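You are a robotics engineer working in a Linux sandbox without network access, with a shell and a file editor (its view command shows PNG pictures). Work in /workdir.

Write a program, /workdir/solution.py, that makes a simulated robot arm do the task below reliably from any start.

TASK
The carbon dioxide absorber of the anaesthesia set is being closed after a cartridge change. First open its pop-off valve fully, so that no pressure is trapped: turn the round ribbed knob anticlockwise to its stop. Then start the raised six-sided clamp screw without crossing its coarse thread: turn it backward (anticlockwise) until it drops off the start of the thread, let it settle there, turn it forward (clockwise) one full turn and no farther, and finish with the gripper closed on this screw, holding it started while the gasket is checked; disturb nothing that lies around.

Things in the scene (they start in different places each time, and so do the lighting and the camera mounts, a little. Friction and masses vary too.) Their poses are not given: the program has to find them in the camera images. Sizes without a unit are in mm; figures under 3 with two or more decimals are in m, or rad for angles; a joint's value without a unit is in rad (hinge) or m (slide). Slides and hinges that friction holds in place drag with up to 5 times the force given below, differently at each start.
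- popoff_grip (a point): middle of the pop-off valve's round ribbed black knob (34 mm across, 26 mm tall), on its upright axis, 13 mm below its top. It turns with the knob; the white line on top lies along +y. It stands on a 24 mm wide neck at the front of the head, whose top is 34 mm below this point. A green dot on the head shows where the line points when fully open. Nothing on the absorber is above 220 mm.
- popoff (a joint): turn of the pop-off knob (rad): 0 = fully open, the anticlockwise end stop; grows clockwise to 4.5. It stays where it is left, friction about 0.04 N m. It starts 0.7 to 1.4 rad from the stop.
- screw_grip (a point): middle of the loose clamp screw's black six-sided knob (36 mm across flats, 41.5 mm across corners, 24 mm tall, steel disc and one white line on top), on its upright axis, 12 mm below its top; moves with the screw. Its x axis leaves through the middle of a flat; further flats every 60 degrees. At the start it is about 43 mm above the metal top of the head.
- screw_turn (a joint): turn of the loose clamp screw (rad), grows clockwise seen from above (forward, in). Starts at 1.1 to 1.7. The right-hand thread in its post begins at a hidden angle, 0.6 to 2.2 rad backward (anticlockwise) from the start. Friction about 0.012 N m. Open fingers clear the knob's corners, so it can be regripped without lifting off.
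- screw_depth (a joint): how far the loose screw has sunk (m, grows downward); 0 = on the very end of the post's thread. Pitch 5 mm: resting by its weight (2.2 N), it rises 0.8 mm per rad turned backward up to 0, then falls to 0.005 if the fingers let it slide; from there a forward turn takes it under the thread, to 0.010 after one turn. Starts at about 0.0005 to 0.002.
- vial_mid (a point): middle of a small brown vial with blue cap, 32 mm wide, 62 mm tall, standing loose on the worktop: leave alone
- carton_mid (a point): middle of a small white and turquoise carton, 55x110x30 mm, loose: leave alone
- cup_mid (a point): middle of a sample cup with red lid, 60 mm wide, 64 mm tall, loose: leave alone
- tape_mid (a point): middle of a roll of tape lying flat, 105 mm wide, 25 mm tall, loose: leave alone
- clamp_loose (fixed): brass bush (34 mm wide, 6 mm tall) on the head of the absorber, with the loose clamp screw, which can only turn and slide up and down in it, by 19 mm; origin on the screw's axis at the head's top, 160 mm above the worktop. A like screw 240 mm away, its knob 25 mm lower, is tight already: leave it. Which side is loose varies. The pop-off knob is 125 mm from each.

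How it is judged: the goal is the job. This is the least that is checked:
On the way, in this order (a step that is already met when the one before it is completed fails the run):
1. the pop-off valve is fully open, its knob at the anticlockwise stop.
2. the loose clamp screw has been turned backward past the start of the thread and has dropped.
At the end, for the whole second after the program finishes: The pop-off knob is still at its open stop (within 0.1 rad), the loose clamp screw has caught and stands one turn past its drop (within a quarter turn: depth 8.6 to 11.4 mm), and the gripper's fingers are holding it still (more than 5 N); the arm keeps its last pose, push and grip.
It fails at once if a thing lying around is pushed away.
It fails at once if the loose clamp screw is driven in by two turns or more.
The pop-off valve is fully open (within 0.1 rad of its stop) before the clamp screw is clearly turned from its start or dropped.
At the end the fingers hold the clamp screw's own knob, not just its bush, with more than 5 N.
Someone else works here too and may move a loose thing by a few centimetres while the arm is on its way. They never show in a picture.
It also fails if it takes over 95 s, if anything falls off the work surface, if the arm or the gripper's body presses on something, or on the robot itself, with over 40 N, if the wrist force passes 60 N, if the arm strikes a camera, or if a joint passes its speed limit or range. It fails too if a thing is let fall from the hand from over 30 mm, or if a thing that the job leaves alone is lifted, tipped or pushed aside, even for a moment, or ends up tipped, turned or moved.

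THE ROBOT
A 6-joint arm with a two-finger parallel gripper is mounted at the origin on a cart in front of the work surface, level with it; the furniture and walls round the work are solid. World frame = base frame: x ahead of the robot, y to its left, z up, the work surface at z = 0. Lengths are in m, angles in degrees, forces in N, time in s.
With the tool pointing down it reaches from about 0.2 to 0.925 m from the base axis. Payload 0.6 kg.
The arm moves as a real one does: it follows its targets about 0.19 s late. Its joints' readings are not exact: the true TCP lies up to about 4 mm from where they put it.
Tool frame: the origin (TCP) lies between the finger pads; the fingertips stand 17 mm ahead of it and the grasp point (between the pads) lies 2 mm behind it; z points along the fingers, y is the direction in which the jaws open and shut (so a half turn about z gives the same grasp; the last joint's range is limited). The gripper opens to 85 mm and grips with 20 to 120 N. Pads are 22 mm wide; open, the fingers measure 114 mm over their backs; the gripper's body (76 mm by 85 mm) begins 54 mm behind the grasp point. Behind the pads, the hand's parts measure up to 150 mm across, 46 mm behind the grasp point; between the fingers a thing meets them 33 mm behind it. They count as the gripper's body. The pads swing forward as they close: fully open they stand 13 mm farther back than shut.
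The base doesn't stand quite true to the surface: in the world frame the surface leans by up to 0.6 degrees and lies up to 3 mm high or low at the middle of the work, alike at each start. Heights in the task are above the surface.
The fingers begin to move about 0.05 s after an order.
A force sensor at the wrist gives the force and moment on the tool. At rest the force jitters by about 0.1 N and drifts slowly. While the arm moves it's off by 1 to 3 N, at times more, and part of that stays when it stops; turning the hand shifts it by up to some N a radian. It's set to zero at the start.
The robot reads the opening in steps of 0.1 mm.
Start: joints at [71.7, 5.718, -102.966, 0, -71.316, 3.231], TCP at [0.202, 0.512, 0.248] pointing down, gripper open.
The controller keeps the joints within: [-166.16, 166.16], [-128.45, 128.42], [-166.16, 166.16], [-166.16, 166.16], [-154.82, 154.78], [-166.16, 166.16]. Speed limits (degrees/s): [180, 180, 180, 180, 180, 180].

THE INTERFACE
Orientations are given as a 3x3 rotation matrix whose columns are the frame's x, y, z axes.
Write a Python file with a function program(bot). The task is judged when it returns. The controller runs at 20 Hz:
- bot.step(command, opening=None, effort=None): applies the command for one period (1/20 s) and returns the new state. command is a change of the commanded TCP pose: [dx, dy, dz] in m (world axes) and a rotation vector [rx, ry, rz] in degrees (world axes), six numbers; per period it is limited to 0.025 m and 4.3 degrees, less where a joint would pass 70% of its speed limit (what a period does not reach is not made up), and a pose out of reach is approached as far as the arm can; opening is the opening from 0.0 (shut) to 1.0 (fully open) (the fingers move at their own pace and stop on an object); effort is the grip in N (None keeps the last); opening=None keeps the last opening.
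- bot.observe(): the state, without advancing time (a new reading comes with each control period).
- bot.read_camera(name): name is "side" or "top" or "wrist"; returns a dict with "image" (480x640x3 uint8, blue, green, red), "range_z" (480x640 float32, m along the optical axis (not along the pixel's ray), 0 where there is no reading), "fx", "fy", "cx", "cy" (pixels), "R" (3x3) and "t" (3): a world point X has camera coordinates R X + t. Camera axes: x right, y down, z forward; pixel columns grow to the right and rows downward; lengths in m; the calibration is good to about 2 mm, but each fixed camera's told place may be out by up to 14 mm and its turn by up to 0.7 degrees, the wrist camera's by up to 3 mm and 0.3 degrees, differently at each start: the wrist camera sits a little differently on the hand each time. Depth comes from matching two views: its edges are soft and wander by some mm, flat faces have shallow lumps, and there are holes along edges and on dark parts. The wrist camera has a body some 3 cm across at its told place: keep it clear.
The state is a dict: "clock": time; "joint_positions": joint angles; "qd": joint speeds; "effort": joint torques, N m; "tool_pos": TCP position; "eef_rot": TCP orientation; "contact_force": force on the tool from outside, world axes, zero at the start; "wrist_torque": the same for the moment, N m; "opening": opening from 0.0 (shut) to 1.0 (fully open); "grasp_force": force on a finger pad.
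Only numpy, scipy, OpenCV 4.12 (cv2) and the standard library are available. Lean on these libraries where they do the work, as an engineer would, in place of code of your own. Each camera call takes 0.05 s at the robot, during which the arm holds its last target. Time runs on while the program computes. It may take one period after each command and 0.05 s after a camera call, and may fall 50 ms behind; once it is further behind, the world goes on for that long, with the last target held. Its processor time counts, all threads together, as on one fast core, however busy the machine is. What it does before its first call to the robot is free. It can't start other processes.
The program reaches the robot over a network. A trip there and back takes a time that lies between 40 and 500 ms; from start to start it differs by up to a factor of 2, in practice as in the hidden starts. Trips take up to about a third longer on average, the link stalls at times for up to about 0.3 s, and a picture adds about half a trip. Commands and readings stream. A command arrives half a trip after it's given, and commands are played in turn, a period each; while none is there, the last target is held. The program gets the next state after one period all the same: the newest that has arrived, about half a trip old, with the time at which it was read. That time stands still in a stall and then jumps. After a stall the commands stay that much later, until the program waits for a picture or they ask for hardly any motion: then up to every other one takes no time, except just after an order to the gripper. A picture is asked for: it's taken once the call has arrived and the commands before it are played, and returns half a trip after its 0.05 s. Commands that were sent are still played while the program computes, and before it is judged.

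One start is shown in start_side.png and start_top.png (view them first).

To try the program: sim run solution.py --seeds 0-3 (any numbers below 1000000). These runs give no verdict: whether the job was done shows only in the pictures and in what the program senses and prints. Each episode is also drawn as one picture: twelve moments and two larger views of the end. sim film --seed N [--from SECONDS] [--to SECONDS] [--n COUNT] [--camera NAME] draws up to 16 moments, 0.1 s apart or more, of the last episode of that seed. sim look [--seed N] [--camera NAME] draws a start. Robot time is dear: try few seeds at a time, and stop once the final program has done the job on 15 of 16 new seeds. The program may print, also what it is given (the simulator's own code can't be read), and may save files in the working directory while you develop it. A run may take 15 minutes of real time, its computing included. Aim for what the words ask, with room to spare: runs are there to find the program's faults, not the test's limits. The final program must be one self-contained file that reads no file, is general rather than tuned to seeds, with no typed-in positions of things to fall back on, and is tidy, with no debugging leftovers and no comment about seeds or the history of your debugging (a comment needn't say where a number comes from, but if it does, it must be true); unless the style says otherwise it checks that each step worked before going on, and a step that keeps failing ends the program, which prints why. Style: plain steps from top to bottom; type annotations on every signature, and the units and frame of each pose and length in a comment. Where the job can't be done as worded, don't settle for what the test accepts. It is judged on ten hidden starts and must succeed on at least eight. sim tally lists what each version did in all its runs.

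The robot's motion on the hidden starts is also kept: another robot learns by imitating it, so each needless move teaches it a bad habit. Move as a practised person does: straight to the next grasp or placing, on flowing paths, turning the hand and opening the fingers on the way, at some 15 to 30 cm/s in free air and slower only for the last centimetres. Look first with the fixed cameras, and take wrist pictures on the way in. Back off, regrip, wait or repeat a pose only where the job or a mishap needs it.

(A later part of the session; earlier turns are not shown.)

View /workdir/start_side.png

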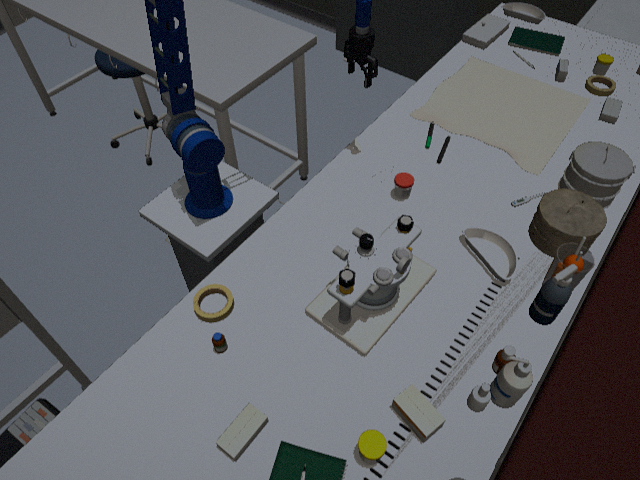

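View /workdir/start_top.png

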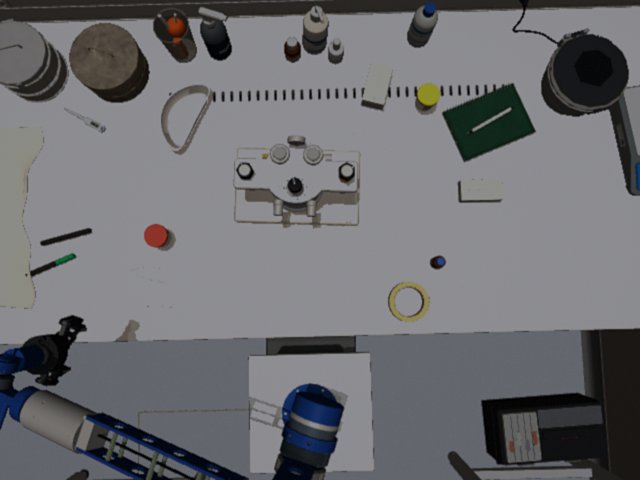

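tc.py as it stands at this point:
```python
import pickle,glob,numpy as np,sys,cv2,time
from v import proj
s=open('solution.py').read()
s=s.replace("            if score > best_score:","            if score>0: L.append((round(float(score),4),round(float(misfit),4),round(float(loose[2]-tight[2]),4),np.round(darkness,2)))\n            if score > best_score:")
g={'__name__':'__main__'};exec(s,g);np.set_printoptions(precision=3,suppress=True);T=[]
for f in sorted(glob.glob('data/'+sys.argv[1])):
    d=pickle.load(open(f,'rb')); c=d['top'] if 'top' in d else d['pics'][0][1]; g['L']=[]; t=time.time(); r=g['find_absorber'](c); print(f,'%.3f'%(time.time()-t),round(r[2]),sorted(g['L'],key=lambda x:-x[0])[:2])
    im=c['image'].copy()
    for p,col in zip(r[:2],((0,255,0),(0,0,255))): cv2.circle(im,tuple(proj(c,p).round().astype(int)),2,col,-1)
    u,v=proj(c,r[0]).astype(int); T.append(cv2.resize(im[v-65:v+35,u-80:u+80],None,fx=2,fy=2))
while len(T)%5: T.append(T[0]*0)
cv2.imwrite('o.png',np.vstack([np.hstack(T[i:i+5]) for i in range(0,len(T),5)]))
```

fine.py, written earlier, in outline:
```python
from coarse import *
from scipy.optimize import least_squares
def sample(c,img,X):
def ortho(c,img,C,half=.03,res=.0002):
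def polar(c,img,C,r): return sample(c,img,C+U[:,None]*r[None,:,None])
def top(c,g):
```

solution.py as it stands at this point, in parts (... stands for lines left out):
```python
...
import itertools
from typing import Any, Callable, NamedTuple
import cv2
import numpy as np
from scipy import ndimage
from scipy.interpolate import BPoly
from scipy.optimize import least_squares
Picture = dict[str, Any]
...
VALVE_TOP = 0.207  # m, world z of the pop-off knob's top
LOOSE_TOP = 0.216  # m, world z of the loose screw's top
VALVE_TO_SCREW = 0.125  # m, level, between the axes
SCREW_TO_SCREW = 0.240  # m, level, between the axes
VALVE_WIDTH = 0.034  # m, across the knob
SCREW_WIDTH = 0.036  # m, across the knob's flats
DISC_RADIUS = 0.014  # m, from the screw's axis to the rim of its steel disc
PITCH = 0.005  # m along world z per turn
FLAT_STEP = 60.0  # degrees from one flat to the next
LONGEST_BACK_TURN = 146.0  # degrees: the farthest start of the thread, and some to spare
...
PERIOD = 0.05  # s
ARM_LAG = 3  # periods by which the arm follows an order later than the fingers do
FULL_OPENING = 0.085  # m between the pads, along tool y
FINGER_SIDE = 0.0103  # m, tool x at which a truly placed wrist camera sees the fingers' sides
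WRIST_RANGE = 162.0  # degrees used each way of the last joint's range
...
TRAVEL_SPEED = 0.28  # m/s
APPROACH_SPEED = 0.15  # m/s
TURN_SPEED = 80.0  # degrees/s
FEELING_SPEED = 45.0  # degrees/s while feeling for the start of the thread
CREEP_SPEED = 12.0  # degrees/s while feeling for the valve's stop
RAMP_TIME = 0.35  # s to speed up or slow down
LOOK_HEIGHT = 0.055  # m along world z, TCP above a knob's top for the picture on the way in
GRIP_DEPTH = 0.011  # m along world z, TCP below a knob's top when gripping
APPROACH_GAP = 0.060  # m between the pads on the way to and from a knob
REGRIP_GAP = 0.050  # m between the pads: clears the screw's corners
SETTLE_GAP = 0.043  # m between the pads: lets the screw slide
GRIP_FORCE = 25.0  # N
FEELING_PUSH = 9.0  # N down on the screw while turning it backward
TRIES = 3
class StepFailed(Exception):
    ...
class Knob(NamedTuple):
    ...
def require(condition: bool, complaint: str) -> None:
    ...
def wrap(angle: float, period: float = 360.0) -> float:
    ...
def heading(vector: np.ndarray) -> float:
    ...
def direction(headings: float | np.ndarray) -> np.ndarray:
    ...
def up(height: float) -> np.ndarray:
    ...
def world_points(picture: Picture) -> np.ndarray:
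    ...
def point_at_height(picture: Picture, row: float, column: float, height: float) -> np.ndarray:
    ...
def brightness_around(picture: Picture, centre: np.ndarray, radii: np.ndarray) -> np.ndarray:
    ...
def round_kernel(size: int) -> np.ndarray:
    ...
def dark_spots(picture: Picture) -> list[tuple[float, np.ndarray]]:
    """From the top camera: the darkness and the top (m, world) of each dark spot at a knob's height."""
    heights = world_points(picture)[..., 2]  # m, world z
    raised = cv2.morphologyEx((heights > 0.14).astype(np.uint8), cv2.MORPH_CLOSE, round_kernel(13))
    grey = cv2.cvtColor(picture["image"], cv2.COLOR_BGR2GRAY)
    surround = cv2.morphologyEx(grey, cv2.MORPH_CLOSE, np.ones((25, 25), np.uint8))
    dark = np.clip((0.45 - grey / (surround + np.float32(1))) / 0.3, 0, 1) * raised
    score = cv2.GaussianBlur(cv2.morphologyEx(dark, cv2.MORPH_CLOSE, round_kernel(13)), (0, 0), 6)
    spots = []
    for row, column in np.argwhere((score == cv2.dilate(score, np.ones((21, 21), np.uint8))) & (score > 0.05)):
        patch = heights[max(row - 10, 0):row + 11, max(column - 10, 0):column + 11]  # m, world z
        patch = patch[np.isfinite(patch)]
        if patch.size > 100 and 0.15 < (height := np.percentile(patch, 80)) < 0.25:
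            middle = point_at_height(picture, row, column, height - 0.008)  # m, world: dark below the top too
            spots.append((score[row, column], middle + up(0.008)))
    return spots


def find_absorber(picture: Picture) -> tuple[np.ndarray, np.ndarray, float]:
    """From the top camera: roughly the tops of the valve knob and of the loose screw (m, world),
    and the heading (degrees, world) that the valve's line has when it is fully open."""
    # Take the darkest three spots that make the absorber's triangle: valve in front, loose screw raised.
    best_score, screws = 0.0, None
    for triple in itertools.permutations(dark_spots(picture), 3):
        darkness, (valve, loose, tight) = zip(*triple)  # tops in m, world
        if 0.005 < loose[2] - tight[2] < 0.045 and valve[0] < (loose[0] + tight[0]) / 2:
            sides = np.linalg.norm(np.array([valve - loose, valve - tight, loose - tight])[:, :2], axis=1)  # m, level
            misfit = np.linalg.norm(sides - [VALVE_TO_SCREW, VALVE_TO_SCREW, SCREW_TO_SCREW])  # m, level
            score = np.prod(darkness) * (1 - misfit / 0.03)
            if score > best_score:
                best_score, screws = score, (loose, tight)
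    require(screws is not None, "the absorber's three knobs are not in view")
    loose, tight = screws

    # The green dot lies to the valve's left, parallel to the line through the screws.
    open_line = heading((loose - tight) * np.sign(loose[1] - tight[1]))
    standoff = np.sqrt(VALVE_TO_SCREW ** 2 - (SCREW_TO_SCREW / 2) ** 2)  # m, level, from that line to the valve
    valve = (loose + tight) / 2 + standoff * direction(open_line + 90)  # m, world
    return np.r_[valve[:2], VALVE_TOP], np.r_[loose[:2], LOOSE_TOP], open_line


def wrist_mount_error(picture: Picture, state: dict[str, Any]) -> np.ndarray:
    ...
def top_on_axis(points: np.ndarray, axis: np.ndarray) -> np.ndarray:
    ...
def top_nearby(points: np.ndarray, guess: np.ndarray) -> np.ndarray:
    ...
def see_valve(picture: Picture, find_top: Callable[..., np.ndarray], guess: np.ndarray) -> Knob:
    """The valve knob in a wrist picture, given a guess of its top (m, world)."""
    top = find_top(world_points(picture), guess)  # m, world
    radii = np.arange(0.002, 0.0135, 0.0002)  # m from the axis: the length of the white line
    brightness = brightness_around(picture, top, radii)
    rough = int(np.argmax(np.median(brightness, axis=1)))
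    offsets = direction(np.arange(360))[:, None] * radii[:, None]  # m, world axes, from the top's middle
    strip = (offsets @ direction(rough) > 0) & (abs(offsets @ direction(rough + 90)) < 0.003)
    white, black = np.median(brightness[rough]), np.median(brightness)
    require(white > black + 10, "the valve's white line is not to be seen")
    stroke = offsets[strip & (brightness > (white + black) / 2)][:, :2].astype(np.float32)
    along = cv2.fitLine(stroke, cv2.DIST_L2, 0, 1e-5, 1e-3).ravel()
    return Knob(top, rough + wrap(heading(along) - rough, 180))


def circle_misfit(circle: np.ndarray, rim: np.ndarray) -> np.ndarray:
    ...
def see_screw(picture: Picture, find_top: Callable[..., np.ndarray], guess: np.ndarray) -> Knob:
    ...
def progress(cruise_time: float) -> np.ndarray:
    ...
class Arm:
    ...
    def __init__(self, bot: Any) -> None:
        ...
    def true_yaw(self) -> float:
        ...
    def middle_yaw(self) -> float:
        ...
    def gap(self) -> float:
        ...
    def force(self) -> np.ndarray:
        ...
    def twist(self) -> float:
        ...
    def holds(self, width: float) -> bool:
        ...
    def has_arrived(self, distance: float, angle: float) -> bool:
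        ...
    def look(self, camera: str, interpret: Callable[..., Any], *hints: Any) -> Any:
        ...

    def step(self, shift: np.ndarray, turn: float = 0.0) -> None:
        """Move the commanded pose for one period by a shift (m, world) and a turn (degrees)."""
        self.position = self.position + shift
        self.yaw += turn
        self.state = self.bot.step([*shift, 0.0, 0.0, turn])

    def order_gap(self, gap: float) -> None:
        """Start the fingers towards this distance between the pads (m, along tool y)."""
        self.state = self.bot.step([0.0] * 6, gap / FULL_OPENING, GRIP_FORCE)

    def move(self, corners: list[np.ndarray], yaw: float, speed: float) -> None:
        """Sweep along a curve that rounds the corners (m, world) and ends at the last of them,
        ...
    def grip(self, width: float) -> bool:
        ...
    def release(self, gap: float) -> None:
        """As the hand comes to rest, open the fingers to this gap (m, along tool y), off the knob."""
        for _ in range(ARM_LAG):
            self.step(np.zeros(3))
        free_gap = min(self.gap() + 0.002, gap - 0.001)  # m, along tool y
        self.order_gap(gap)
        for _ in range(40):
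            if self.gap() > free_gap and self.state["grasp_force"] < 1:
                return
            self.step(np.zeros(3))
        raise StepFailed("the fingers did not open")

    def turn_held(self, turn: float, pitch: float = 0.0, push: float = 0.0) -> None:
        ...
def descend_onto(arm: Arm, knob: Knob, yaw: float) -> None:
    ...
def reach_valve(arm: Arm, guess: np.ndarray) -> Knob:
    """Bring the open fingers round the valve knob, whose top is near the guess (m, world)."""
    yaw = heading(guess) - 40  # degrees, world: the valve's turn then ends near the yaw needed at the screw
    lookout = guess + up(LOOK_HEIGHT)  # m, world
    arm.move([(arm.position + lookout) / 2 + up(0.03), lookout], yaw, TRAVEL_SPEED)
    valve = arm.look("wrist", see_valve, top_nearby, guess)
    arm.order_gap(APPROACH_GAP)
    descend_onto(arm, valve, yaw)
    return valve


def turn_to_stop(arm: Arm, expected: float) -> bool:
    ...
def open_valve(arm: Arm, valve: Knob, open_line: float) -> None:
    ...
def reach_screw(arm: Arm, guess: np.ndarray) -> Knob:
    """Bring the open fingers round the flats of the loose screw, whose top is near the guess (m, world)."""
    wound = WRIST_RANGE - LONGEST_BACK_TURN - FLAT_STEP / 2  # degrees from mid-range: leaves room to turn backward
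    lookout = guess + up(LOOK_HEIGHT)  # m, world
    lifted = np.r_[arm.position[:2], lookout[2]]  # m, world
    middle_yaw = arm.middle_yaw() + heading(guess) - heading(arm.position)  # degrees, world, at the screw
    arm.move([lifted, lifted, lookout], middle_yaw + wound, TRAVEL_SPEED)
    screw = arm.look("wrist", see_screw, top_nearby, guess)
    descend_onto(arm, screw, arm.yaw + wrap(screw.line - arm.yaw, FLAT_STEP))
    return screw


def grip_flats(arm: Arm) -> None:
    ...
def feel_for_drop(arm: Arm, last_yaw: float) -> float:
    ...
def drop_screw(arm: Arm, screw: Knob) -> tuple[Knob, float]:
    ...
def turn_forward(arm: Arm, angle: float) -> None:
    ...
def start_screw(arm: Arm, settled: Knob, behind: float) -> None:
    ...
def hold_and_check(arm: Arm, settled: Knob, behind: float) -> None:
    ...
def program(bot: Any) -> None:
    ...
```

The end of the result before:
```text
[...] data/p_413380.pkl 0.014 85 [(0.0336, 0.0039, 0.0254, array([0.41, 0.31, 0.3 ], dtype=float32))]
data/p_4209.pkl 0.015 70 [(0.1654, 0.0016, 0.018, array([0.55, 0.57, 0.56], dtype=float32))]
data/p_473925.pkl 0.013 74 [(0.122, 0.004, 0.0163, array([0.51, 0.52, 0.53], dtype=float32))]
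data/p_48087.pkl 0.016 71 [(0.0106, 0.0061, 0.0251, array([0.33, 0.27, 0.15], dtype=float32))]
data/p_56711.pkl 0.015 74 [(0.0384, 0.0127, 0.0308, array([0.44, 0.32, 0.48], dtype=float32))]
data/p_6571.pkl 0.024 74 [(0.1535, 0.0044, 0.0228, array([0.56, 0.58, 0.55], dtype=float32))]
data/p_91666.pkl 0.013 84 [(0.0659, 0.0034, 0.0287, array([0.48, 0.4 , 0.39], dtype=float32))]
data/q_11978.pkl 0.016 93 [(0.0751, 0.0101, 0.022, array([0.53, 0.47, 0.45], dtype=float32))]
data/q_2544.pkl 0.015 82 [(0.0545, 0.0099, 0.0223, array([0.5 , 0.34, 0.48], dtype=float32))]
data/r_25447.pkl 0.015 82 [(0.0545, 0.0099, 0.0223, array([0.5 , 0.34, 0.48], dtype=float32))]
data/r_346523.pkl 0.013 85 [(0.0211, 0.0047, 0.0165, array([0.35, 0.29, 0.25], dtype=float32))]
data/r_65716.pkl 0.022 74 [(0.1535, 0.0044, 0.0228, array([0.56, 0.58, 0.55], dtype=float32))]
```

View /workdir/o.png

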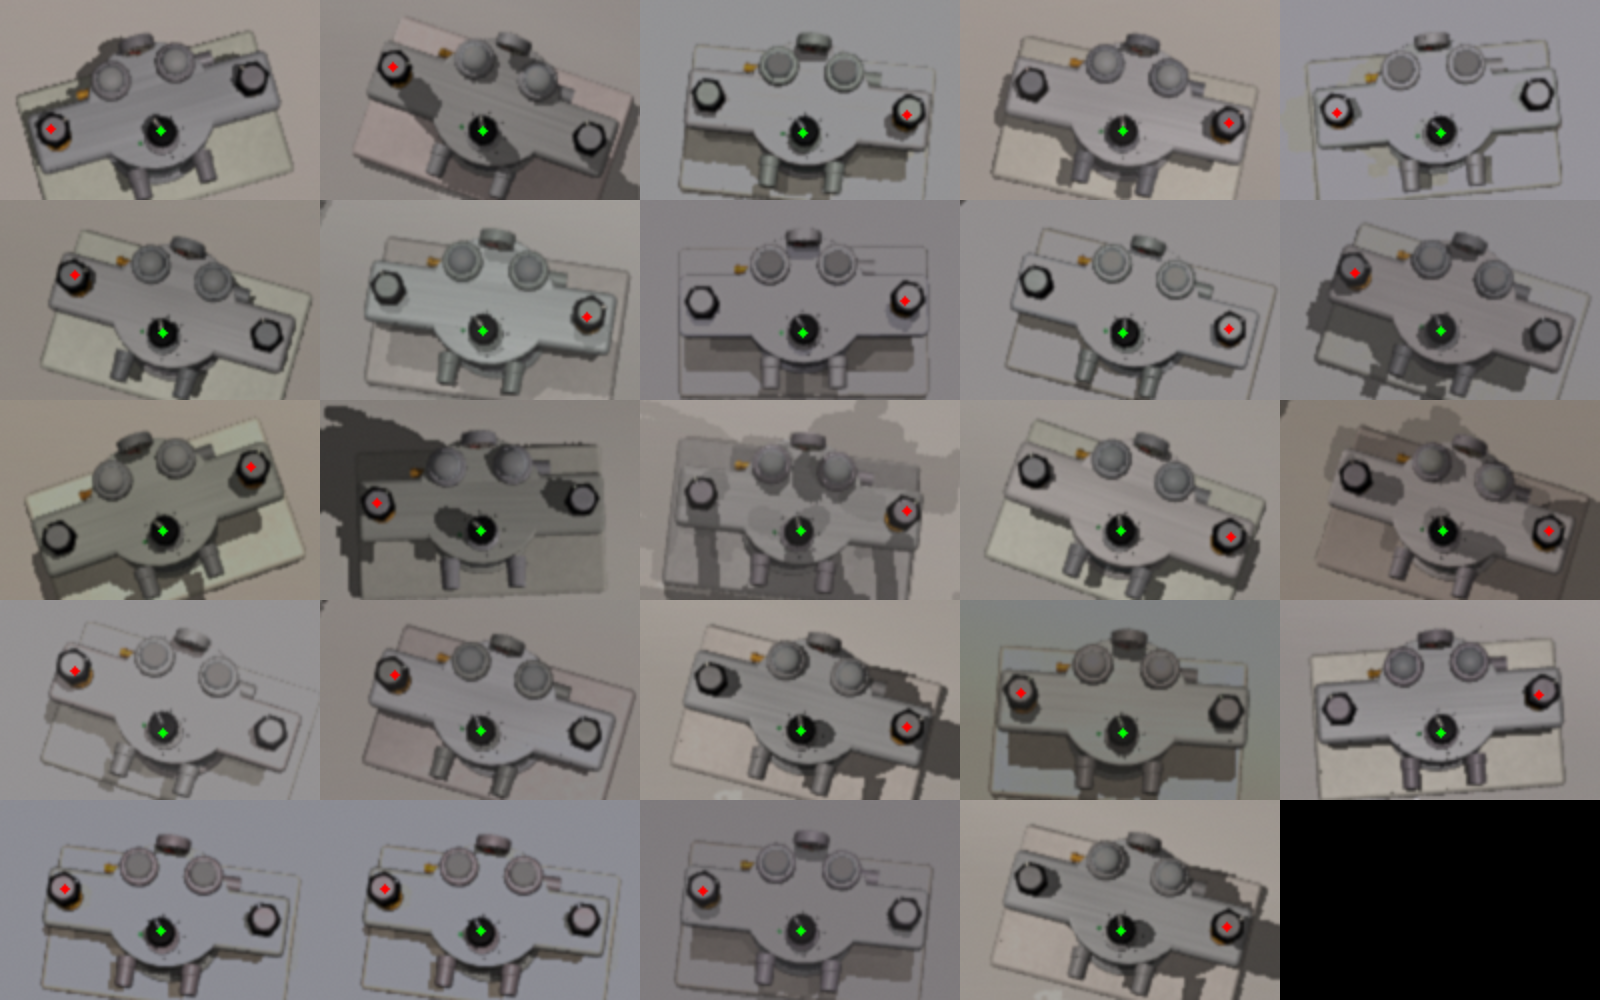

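```bash
cd /workdir; sed -i 's|np.clip((0.45 - grey / (surround + np.float32(1))) / 0.3, 0, 1)|np.clip((0.6 - grey / (surround + np.float32(1))) / 0.5, 0, 1)|' solution.py; python3 tc.py '[pqr]_*' | sed 's/, dtype=float32//g;s/array//g'; ls -tr data/p_* | tail -16 | cat -n | tr '\n' ' '
```

```text
data/p_105744.pkl 0.019 104 [(0.1463, 0.0012, 0.0227, ([0.56, 0.53, 0.51]))]
data/p_130330.pkl 0.017 71 [(0.1383, 0.005, 0.0231, ([0.55, 0.53, 0.57]))]
data/p_145346.pkl 0.014 83 [(0.0995, 0.007, 0.0257, ([0.55, 0.46, 0.51]))]
data/p_146486.pkl 0.013 76 [(0.0905, 0.0048, 0.0235, ([0.47, 0.54, 0.42]))]
data/p_147253.pkl 0.018 96 [(0.1178, 0.0027, 0.0236, ([0.51, 0.48, 0.52])), (0.0144, 0.0229, 0.0296, ([0.54, 0.34, 0.32]))]
data/p_148104.pkl 0.017 73 [(0.1077, 0.0091, 0.0294, ([0.53, 0.57, 0.52]))]
data/p_151359.pkl 0.015 80 [(0.0631, 0.0024, 0.0182, ([0.45, 0.39, 0.39]))]
data/p_156906.pkl 0.014 90 [(0.0884, 0.0059, 0.0256, ([0.56, 0.45, 0.44]))]
data/p_182005.pkl 0.020 76 [(0.1147, 0.0015, 0.0225, ([0.51, 0.47, 0.49]))]
data/p_218104.pkl 0.033 73 [(0.0629, 0.0022, 0.028, ([0.45, 0.36, 0.43]))]
data/p_3210.pkl 0.014 108 [(0.1514, 0.0043, 0.0221, ([0.57, 0.57, 0.54]))]
data/p_353430.pkl 0.013 92 [(0.1233, 0.0047, 0.0193, ([0.56, 0.5 , 0.52]))]
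data/p_413380.pkl 0.014 85 [(0.0552, 0.0016, 0.0251, ([0.42, 0.38, 0.36]))]
data/p_4209.pkl 0.017 70 [(0.1777, 0.0003, 0.018, ([0.58, 0.56, 0.55]))]
data/p_473925.pkl 0.016 74 [(0.1247, 0.0045, 0.0163, ([0.54, 0.51, 0.53]))]
data/p_48087.pkl 0.016 72 [(0.0329, 0.0052, 0.0251, ([0.4 , 0.36, 0.28]))]
data/p_56711.pkl 0.019 73 [(0.0538, 0.0085, 0.0315, ([0.43, 0.36, 0.48])), (0.005, 0.0167, 0.0141, ([0.23, 0.21, 0.23]))]
data/p_6571.pkl 0.021 74 [(0.1471, 0.0077, 0.0229, ([0.63, 0.56, 0.56]))]
data/p_91666.pkl 0.012 86 [(0.0878, 0.0029, 0.0287, ([0.49, 0.46, 0.43]))]
data/q_11978.pkl 0.017 94 [(0.0868, 0.0095, 0.022, ([0.54, 0.49, 0.48]))]
data/q_2544.pkl 0.015 82 [(0.063, 0.0099, 0.0223, ([0.52, 0.38, 0.48]))]
data/r_25447.pkl 0.016 82 [(0.063, 0.0099, 0.0223, ([0.52, 0.38, 0.48]))]
data/r_346523.pkl 0.013 85 [(0.0421, 0.0039, 0.0166, ([0.39, 0.37, 0.34]))]
data/r_65716.pkl 0.019 74 [(0.1471, 0.0077, 0.0229, ([0.63, 0.56, 0.56]))]
     1	data/p_130330.pkl      2	data/p_146486.pkl      3	data/p_182005.pkl      4	data/p_151359.pkl      5	data/p_105744.pkl      6	data/p_91666.pkl      7	data/p_48087.pkl      8	data/p_145346.pkl      9	data/p_148104.pkl     10	data/p_56711.pkl     11	data/p_353430.pkl     12	data/p_218104.pkl     13	data/p_156906.pkl     14	data/p_473925.pkl     15	data/p_147253.pkl     16	data/p_413380.pkl
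```

```bash
cd /workdir; mkdir -p old; mv data/r_* old/; cat solution.py harness.py > dev.py; sim run dev.py --seeds 16,20,25,19 | grep -v drawn
cat > an.py <<'E'
import pickle,glob,numpy as np,cv2,sys,os
import solution as S
from fine import ortho
np.set_printoptions(precision=1,suppress=True); rows=[]
for f in sorted(glob.glob('data/r_*'),key=os.path.getmtime)[-int(sys.argv[1]):]:
    d=pickle.load(open(f,'rb')); L=d['log']
    t=np.array([s['clock'] for _,_,s in L]); F=np.array([s['contact_force'] for _,_,s in L]); T=np.array([s['wrist_torque'][2] for _,_,s in L]); q=np.array([s['joint_positions'][5] for _,_,s in L]); op=np.array([s['opening']*85 for _,_,s in L])
    im=np.full((200,900,3),255,np.uint8); cv2.line(im,(0,120),(900,120),(200,200,200))
    for y,c in((F[:,2]*6,(0,0,255)),(np.hypot(*F[:,:2].T)*6,(0,160,255)),(T*70,(255,0,0)),(-q*.45,(0,150,0)),(op*1.3,(0,0,0))): cv2.polylines(im,[np.c_[t*34,120-y].astype(np.int32)],False,c)
    v,l,h=S.find_absorber(d['pics'][0][1]); e=S.wrist_mount_error(*d['pics'][1][1:]); row=[im]; K=[]
    for i,(n,p,s) in enumerate(d['pics'][2:7]):
        p=dict(p);p['t']=p['t']+e
        try:
            k=S.see_valve(p,S.top_nearby,v) if i==0 else S.see_valve(p,S.top_on_axis,k.top) if i==1 else S.see_screw(p,S.top_nearby,l+k.top-v) if i==2 else S.see_screw(p,S.top_on_axis,k.top)
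        except Exception as x: print(x); k=S.Knob(v if i<2 else l,0)
        K.append(k); o=cv2.convertScaleAbs(ortho(p,p['image'],k.top,.025,.00025)[:200,:200],alpha=1.5); u=S.direction(k.line)
        cv2.line(o,tuple((100-u[1::-1]*75).astype(int)),tuple((100-u[1::-1]*98).astype(int)),(0,0,255),2); cv2.circle(o,(100,100),2,(0,0,255)); row.append(o)
    while len(row)<6: row.append(o*0)
    rows.append(np.hstack(row)); print(f,len(d['pics']),'q6',q.min().round(),q.max().round(),'guess err',(K[0].top-v)*1e3,'axis drift',[(k.top-K[2].top)*1e3 for k in K[3:]],'lines',[round(k.line) for k in K])
cv2.imwrite('o.png',np.vstack(rows))
E
python3 an.py 4
```

View /workdir/o.png

```text
seed 16: ran (22.67 s)
  peaks (forces smoothed over 0.04 s; joint_speed as a share of its limit): {'wrist_N': 11.58, 'joint_speed': 0.42}
  printed:
    Valve open: its line is 1 degrees from the open position.
    Screw dropped: it rests 3.6 mm lower than it stood.
    Screw started: 358 degrees and 5.0 mm past its drop, held with 31 N.
    data/r_145346.pkl
seed 20: ran (21.83 s)
  peaks (forces smoothed over 0.04 s; joint_speed as a share of its limit): {'wrist_N': 11.57, 'joint_speed': 0.42}
  printed:
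    Valve open: its line is 1 degrees from the open position.
    Screw dropped: it rests 3.8 mm lower than it stood.
    Screw started: 358 degrees and 5.0 mm past its drop, held with 29 N.
    data/r_353430.pkl
seed 25: ran (23.67 s)
  peaks (forces smoothed over 0.04 s; joint_speed as a share of its limit): {'wrist_N': 9.86, 'joint_speed': 0.42}
  printed:
    Valve open: its line is 1 degrees from the open position.
    Screw dropped: it rests 3.7 mm lower than it stood.
    Screw started: 359 degrees and 5.0 mm past its drop, held with 33 N.
    data/r_413380.pkl
seed 19: ran (23.37 s)
  peaks (forces smoothed over 0.04 s; joint_speed as a share of its limit): {'wrist_N': 10.57, 'joint_speed': 0.42}
  printed:
    Valve open: its line is 2 degrees from the open position.
    Screw dropped: it rests 3.6 mm lower than it stood.
    Screw started: 358 degrees and 5.0 mm past its drop, held with 30 N.
    data/r_56711.pkl
4 run
data/r_353430.pkl 8 q6 -103.0 153.0 guess err [2.8 9.3 2.3] axis drift [array([ 1. ,  0.7, -3.8]), array([ 0.2,  0.5, -8.9])] lines [51, 90, 317, 55, 44]
data/r_145346.pkl 8 q6 -63.0 135.0 guess err [10.8  7.   2.9] axis drift [array([ 0.5, -0.2, -3.6]), array([ 0. , -0.3, -8.8])] lines [37, 83, 307, 49, 36]
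data/r_413380.pkl 8 q6 -59.0 138.0 guess err [11.6  2.4  0.9] axis drift [array([ 0.1, -0.1, -3.7]), array([-0.7, -0.4, -8.9])] lines [13, 84, 312, 38, 24]
data/r_56711.pkl 8 q6 -62.0 133.0 guess err [ -7.2 -15.4   1.3] axis drift [array([-0.8, -1.2, -3.6]), array([-1.7, -1.8, -8.8])] lines [15, 72, 286, 21, 10]
```

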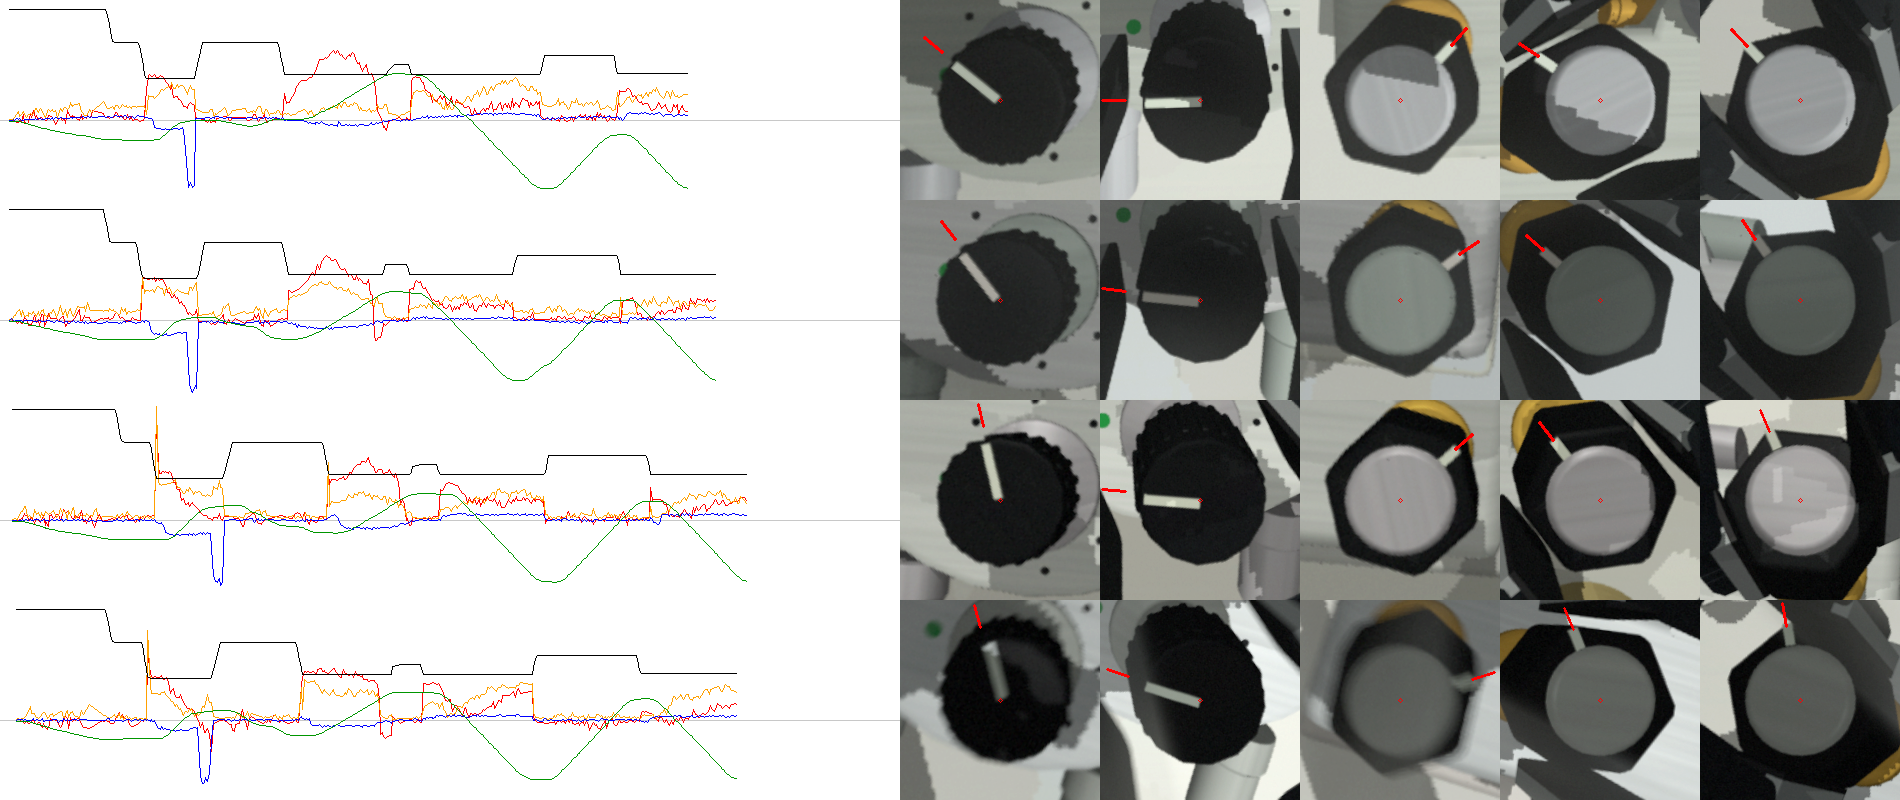

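```bash
cd /workdir; python3 - <<'E'
s=open('solution.py').read()
def rep(a,b):
    global s
    assert s.count(a)==1,a
    s=s.replace(a,b)
rep("        for _ in range(ARM_LAG):\n            self.step(np.zeros(3))\n","        self.coast()\n")
rep("    def order_gap(",'''    def coast(self) -> None:
        """Let the lagging arm all but finish its move."""
        for _ in range(ARM_LAG):
            self.step(np.zeros(3))

    def order_gap(''')
rep("lookout], yaw, TRAVEL_SPEED)\n","lookout], yaw, TRAVEL_SPEED)\n    arm.coast()\n")
rep("middle_yaw + wound, TRAVEL_SPEED)\n","middle_yaw + wound, TRAVEL_SPEED)\n    arm.coast()\n")
rep("    loose, tight = screws\n","    loose, tight = screws  # m, world\n")
rep("along = cv2.fitLine(stroke","along = cv2.fitLine(stroke")
rep("[:, :2].astype(np.float32)\n","[:, :2].astype(np.float32)  # m, world axes\n")
open('solution.py','w').write(s)
E
sed -n 115,160p solution.py; awk 'length>120' solution.py; sim run solution.py --seeds 100-103 | grep -v drawn
```

```text
def round_kernel(size: int) -> np.ndarray:
    """A disc this many pixels across."""
    return cv2.getStructuringElement(cv2.MORPH_ELLIPSE, (size, size))


def dark_spots(picture: Picture) -> list[tuple[float, np.ndarray]]:
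    """From the top camera: the darkness and the top (m, world) of each dark spot at a knob's height."""
    heights = world_points(picture)[..., 2]  # m, world z
    raised = cv2.morphologyEx((heights > 0.14).astype(np.uint8), cv2.MORPH_CLOSE, round_kernel(13))
    grey = cv2.cvtColor(picture["image"], cv2.COLOR_BGR2GRAY)
    surround = cv2.morphologyEx(grey, cv2.MORPH_CLOSE, np.ones((25, 25), np.uint8))
    dark = np.clip((0.6 - grey / (surround + np.float32(1))) / 0.5, 0, 1) * raised
    score = cv2.GaussianBlur(cv2.morphologyEx(dark, cv2.MORPH_CLOSE, round_kernel(13)), (0, 0), 6)
    spots = []
    for row, column in np.argwhere((score == cv2.dilate(score, np.ones((21, 21), np.uint8))) & (score > 0.05)):
        patch = heights[max(row - 10, 0):row + 11, max(column - 10, 0):column + 11]  # m, world z
        patch = patch[np.isfinite(patch)]
        if patch.size > 100 and 0.15 < (height := np.percentile(patch, 80)) < 0.25:
            middle = point_at_height(picture, row, column, height - 0.008)  # m, world: dark below the top too
            spots.append((score[row, column], middle + up(0.008)))
    return spots


def find_absorber(picture: Picture) -> tuple[np.ndarray, np.ndarray, float]:
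    """From the top camera: roughly the tops of the valve knob and of the loose screw (m, world),
    and the heading (degrees, world) that the valve's line has when it is fully open."""
    # Take the darkest three spots that make the absorber's triangle: valve in front, loose screw raised.
    best_score, screws = 0.0, None
    for triple in itertools.permutations(dark_spots(picture), 3):
        darkness, (valve, loose, tight) = zip(*triple)  # tops in m, world
        if 0.005 < loose[2] - tight[2] < 0.045 and valve[0] < (loose[0] + tight[0]) / 2:
            sides = np.linalg.norm(np.array([valve - loose, valve - tight, loose - tight])[:, :2], axis=1)  # m, level
            misfit = np.linalg.norm(sides - [VALVE_TO_SCREW, VALVE_TO_SCREW, SCREW_TO_SCREW])  # m, level
            score = np.prod(darkness) * (1 - misfit / 0.03)
            if score > best_score:
                best_score, screws = score, (loose, tight)
    require(screws is not None, "the absorber's three knobs are not in view")
    loose, tight = screws  # m, world

    # The green dot lies to the valve's left, parallel to the line through the screws.
    open_line = heading((loose - tight) * np.sign(loose[1] - tight[1]))
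    standoff = np.sqrt(VALVE_TO_SCREW ** 2 - (SCREW_TO_SCREW / 2) ** 2)  # m, level, from that line to the valve
    valve = (loose + tight) / 2 + standoff * direction(open_line + 90)  # m, world
    return np.r_[valve[:2], VALVE_TOP], np.r_[loose[:2], LOOSE_TOP], open_line


seed 100: ran (23.82 s)
  peaks (forces smoothed over 0.04 s; joint_speed as a share of its limit): {'wrist_N': 11.37, 'joint_speed': 0.42}
  printed:
    Valve open: its line is 2 degrees from the open position.
    Screw dropped: it rests 3.1 mm lower than it stood.
    Screw started: 358 degrees and 4.9 mm past its drop, held with 29 N.
seed 101: ran (23.18 s)
  peaks (forces smoothed over 0.04 s; joint_speed as a share of its limit): {'wrist_N': 11.47, 'joint_speed': 0.42}
  printed:
    Valve open: its line is 1 degrees from the open position.
    Screw dropped: it rests 3.6 mm lower than it stood.
    Screw started: 359 degrees and 4.9 mm past its drop, held with 32 N.
seed 102: ran (22.47 s)
  peaks (forces smoothed over 0.04 s; joint_speed as a share of its limit): {'wrist_N': 11.92, 'joint_speed': 0.42}
  printed:
    Valve open: its line is 1 degrees from the open position.
    Screw dropped: it rests 3.1 mm lower than it stood.
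    Screw started: 358 degrees and 4.9 mm past its drop, held with 29 N.
seed 103: ran (23.9 s)
  peaks (forces smoothed over 0.04 s; joint_speed as a share of its limit): {'wrist_N': 11.63, 'joint_speed': 0.42}
  printed:
    Valve open: its line is 2 degrees from the open position.
    Screw dropped: it rests 3.7 mm lower than it stood.
    Screw started: 357 degrees and 5.0 mm past its drop, held with 29 N.
4 run
```

```bash
cd /workdir; for r in 104-107 108-111 112-115; do sim run solution.py --seeds $r > last.txt; grep -v drawn last.txt; [ $(grep -c "Screw started" last.txt) = 4 ] || break; done; sim tally; ls -t pics | head -3
```

```text
seed 104: ran (22.57 s)
  peaks (forces smoothed over 0.04 s; joint_speed as a share of its limit): {'wrist_N': 10.4, 'joint_speed': 0.42}
  printed:
    Valve open: its line is 1 degrees from the open position.
    Screw dropped: it rests 3.8 mm lower than it stood.
    Screw started: 358 degrees and 5.0 mm past its drop, held with 30 N.
seed 105: ran (23.23 s)
  peaks (forces smoothed over 0.04 s; joint_speed as a share of its limit): {'wrist_N': 11.98, 'joint_speed': 0.42}
  printed:
    Valve open: its line is 0 degrees from the open position.
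    Screw dropped: it rests 3.4 mm lower than it stood.
    Screw started: 359 degrees and 5.0 mm past its drop, held with 29 N.
seed 106: ran (23.68 s)
  peaks (forces smoothed over 0.04 s; joint_speed as a share of its limit): {'wrist_N': 12.37, 'joint_speed': 0.42}
  printed:
    Valve open: its line is 0 degrees from the open position.
    Screw dropped: it rests 4.0 mm lower than it stood.
    Screw started: 359 degrees and 5.0 mm past its drop, held with 31 N.
seed 107: ran (22.12 s)
  peaks (forces smoothed over 0.04 s; joint_speed as a share of its limit): {'wrist_N': 8.89, 'joint_speed': 0.42}
  printed:
    Valve open: its line is 0 degrees from the open position.
    Screw dropped: it rests 3.9 mm lower than it stood.
    Screw started: 358 degrees and 5.0 mm past its drop, held with 30 N.
4 run
seed 108: ran (23.24 s)
  peaks (forces smoothed over 0.04 s; joint_speed as a share of its limit): {'wrist_N': 12.15, 'joint_speed': 0.42}
  printed:
    Valve open: its line is 1 degrees from the open position.
    Screw dropped: it rests 3.8 mm lower than it stood.
    Screw started: 357 degrees and 5.0 mm past its drop, held with 30 N.
seed 109: ran (22.92 s)
  peaks (forces smoothed over 0.04 s; joint_speed as a share of its limit): {'wrist_N': 11.39, 'joint_speed': 0.42}
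  printed:
    Valve open: its line is 0 degrees from the open position.
    Screw dropped: it rests 3.3 mm lower than it stood.
    Screw started: 359 degrees and 4.9 mm past its drop, held with 29 N.
seed 110: ran (23.61 s)
  peaks (forces smoothed over 0.04 s; joint_speed as a share of its limit): {'wrist_N': 11.55, 'joint_speed': 0.42}
  printed:
    Valve open: its line is 0 degrees from the open position.
    Screw dropped: it rests 3.9 mm lower than it stood.
    Screw started: 357 degrees and 5.0 mm past its drop, held with 30 N.
seed 111: ran (23.57 s)
  peaks (forces smoothed over 0.04 s; joint_speed as a share of its limit): {'wrist_N': 11.59, 'joint_speed': 0.42}
  printed:
    Valve open: its line is 0 degrees from the open position.
    Screw dropped: it rests 3.9 mm lower than it stood.
    Screw started: 356 degrees and 5.0 mm past its drop, held with 29 N.
4 run
seed 112: ran (22.42 s)
  peaks (forces smoothed over 0.04 s; joint_speed as a share of its limit): {'wrist_N': 12.18, 'joint_speed': 0.42}
  printed:
    Valve open: its line is 0 degrees from the open position.
    Screw dropped: it rests 3.3 mm lower than it stood.
    Screw started: 356 degrees and 5.0 mm past its drop, held with 29 N.
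seed 113: ran (24.84 s)
  peaks (forces smoothed over 0.04 s; joint_speed as a share of its limit): {'wrist_N': 12.13, 'joint_speed': 0.42}
  printed:
    Valve open: its line is 1 degrees from the open position.
    Screw dropped: it rests 3.5 mm lower than it stood.
    Screw started: 359 degrees and 5.0 mm past its drop, held with 32 N.
seed 114: ran (23.47 s)
  peaks (forces smoothed over 0.04 s; joint_speed as a share of its limit): {'wrist_N': 12.75, 'joint_speed': 0.42}
  printed:
    Valve open: its line is 0 degrees from the open position.
    Screw dropped: it rests 3.4 mm lower than it stood.
    Screw started: 358 degrees and 4.9 mm past its drop, held with 29 N.
seed 115: ran (22.73 s)
  peaks (forces smoothed over 0.04 s; joint_speed as a share of its limit): {'wrist_N': 12.67, 'joint_speed': 0.42}
  printed:
    Valve open: its line is 0 degrees from the open position.
    Screw dropped: it rests 3.5 mm lower than it stood.
    Screw started: 358 degrees and 4.9 mm past its drop, held with 29 N.
4 run
version 1, probe.py: 3 runs, on seeds 0-2; peak wrist force 0 N, highest fall 0 mm, largest shift of a thing to be left alone 0 mm
version 2, probe2.py: 2 runs, on seeds 3,5; peak wrist force 0 N, highest fall 0 mm, largest shift of a thing to be left alone 0 mm
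version 3, exp.py: 1 runs, on seeds 2; peak wrist force 14 N, highest fall 0 mm, largest shift of a thing to be left alone 0 mm
version 4, dev.py: 2 runs, on seeds 5-6; peak wrist force 12 N, highest fall 0 mm, largest shift of a thing to be left alone 0 mm
version 5, probe.py: 16 runs, on seeds 10-25; peak wrist force 0 N, highest fall 0 mm, largest shift of a thing to be left alone 0 mm
version 6, dev.py: 4 runs, on seeds 16,19-20,25; peak wrist force 12 N, highest fall 0 mm, largest shift of a thing to be left alone 0 mm
version 7, solution.py as it stands: 16 runs, on seeds 100-115; peak wrist force 13 N, highest fall 0 mm, largest shift of a thing to be left alone 0 mm
film_44_115.png
film_44_114.png
film_44_113.png
```

View /workdir/pics/film_44_113.png

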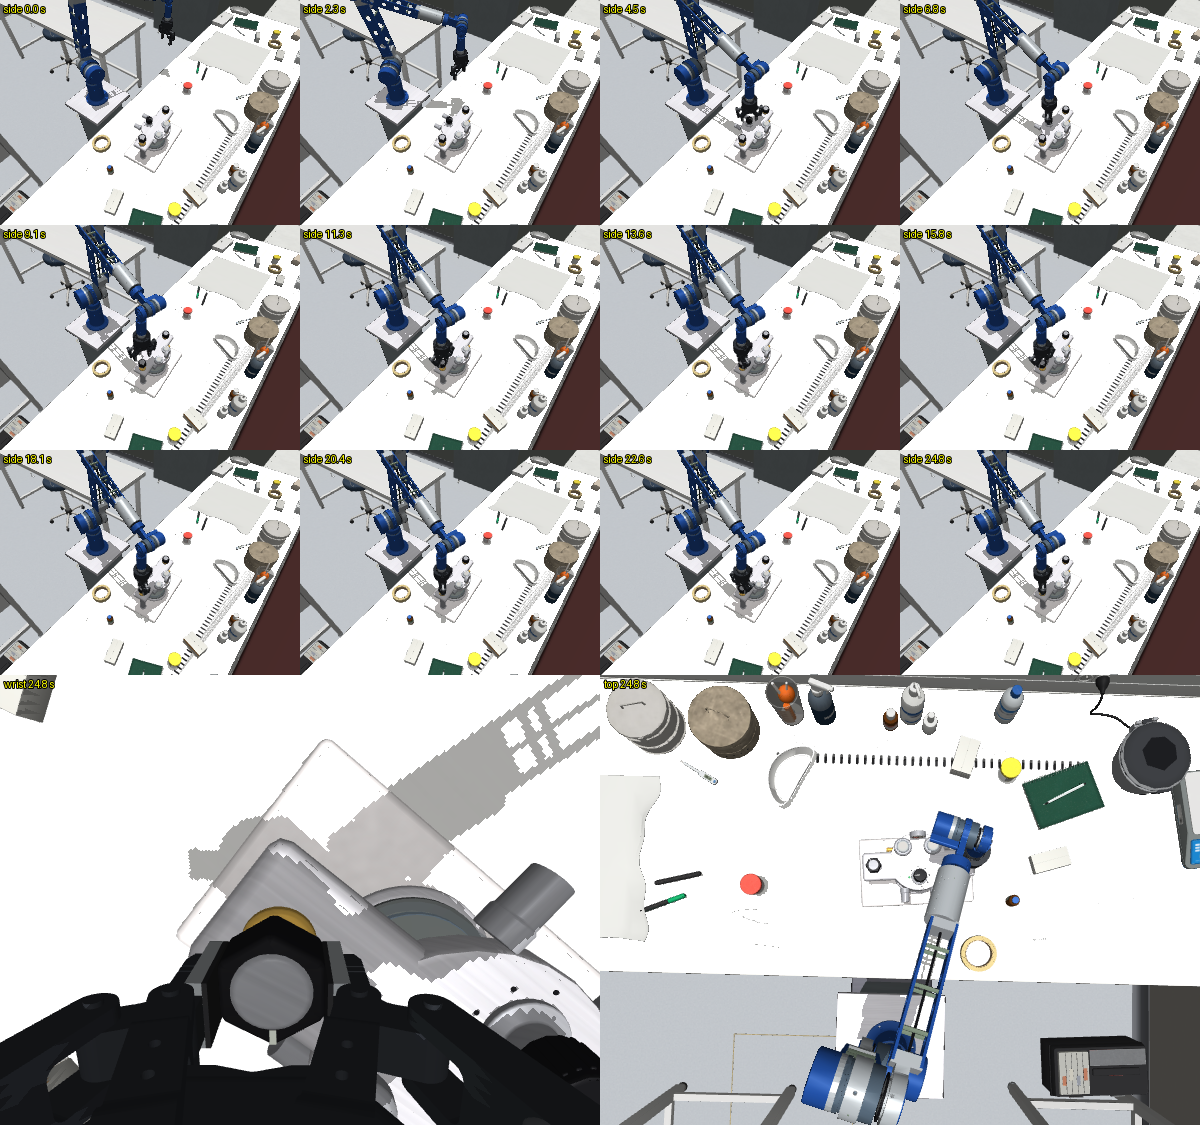

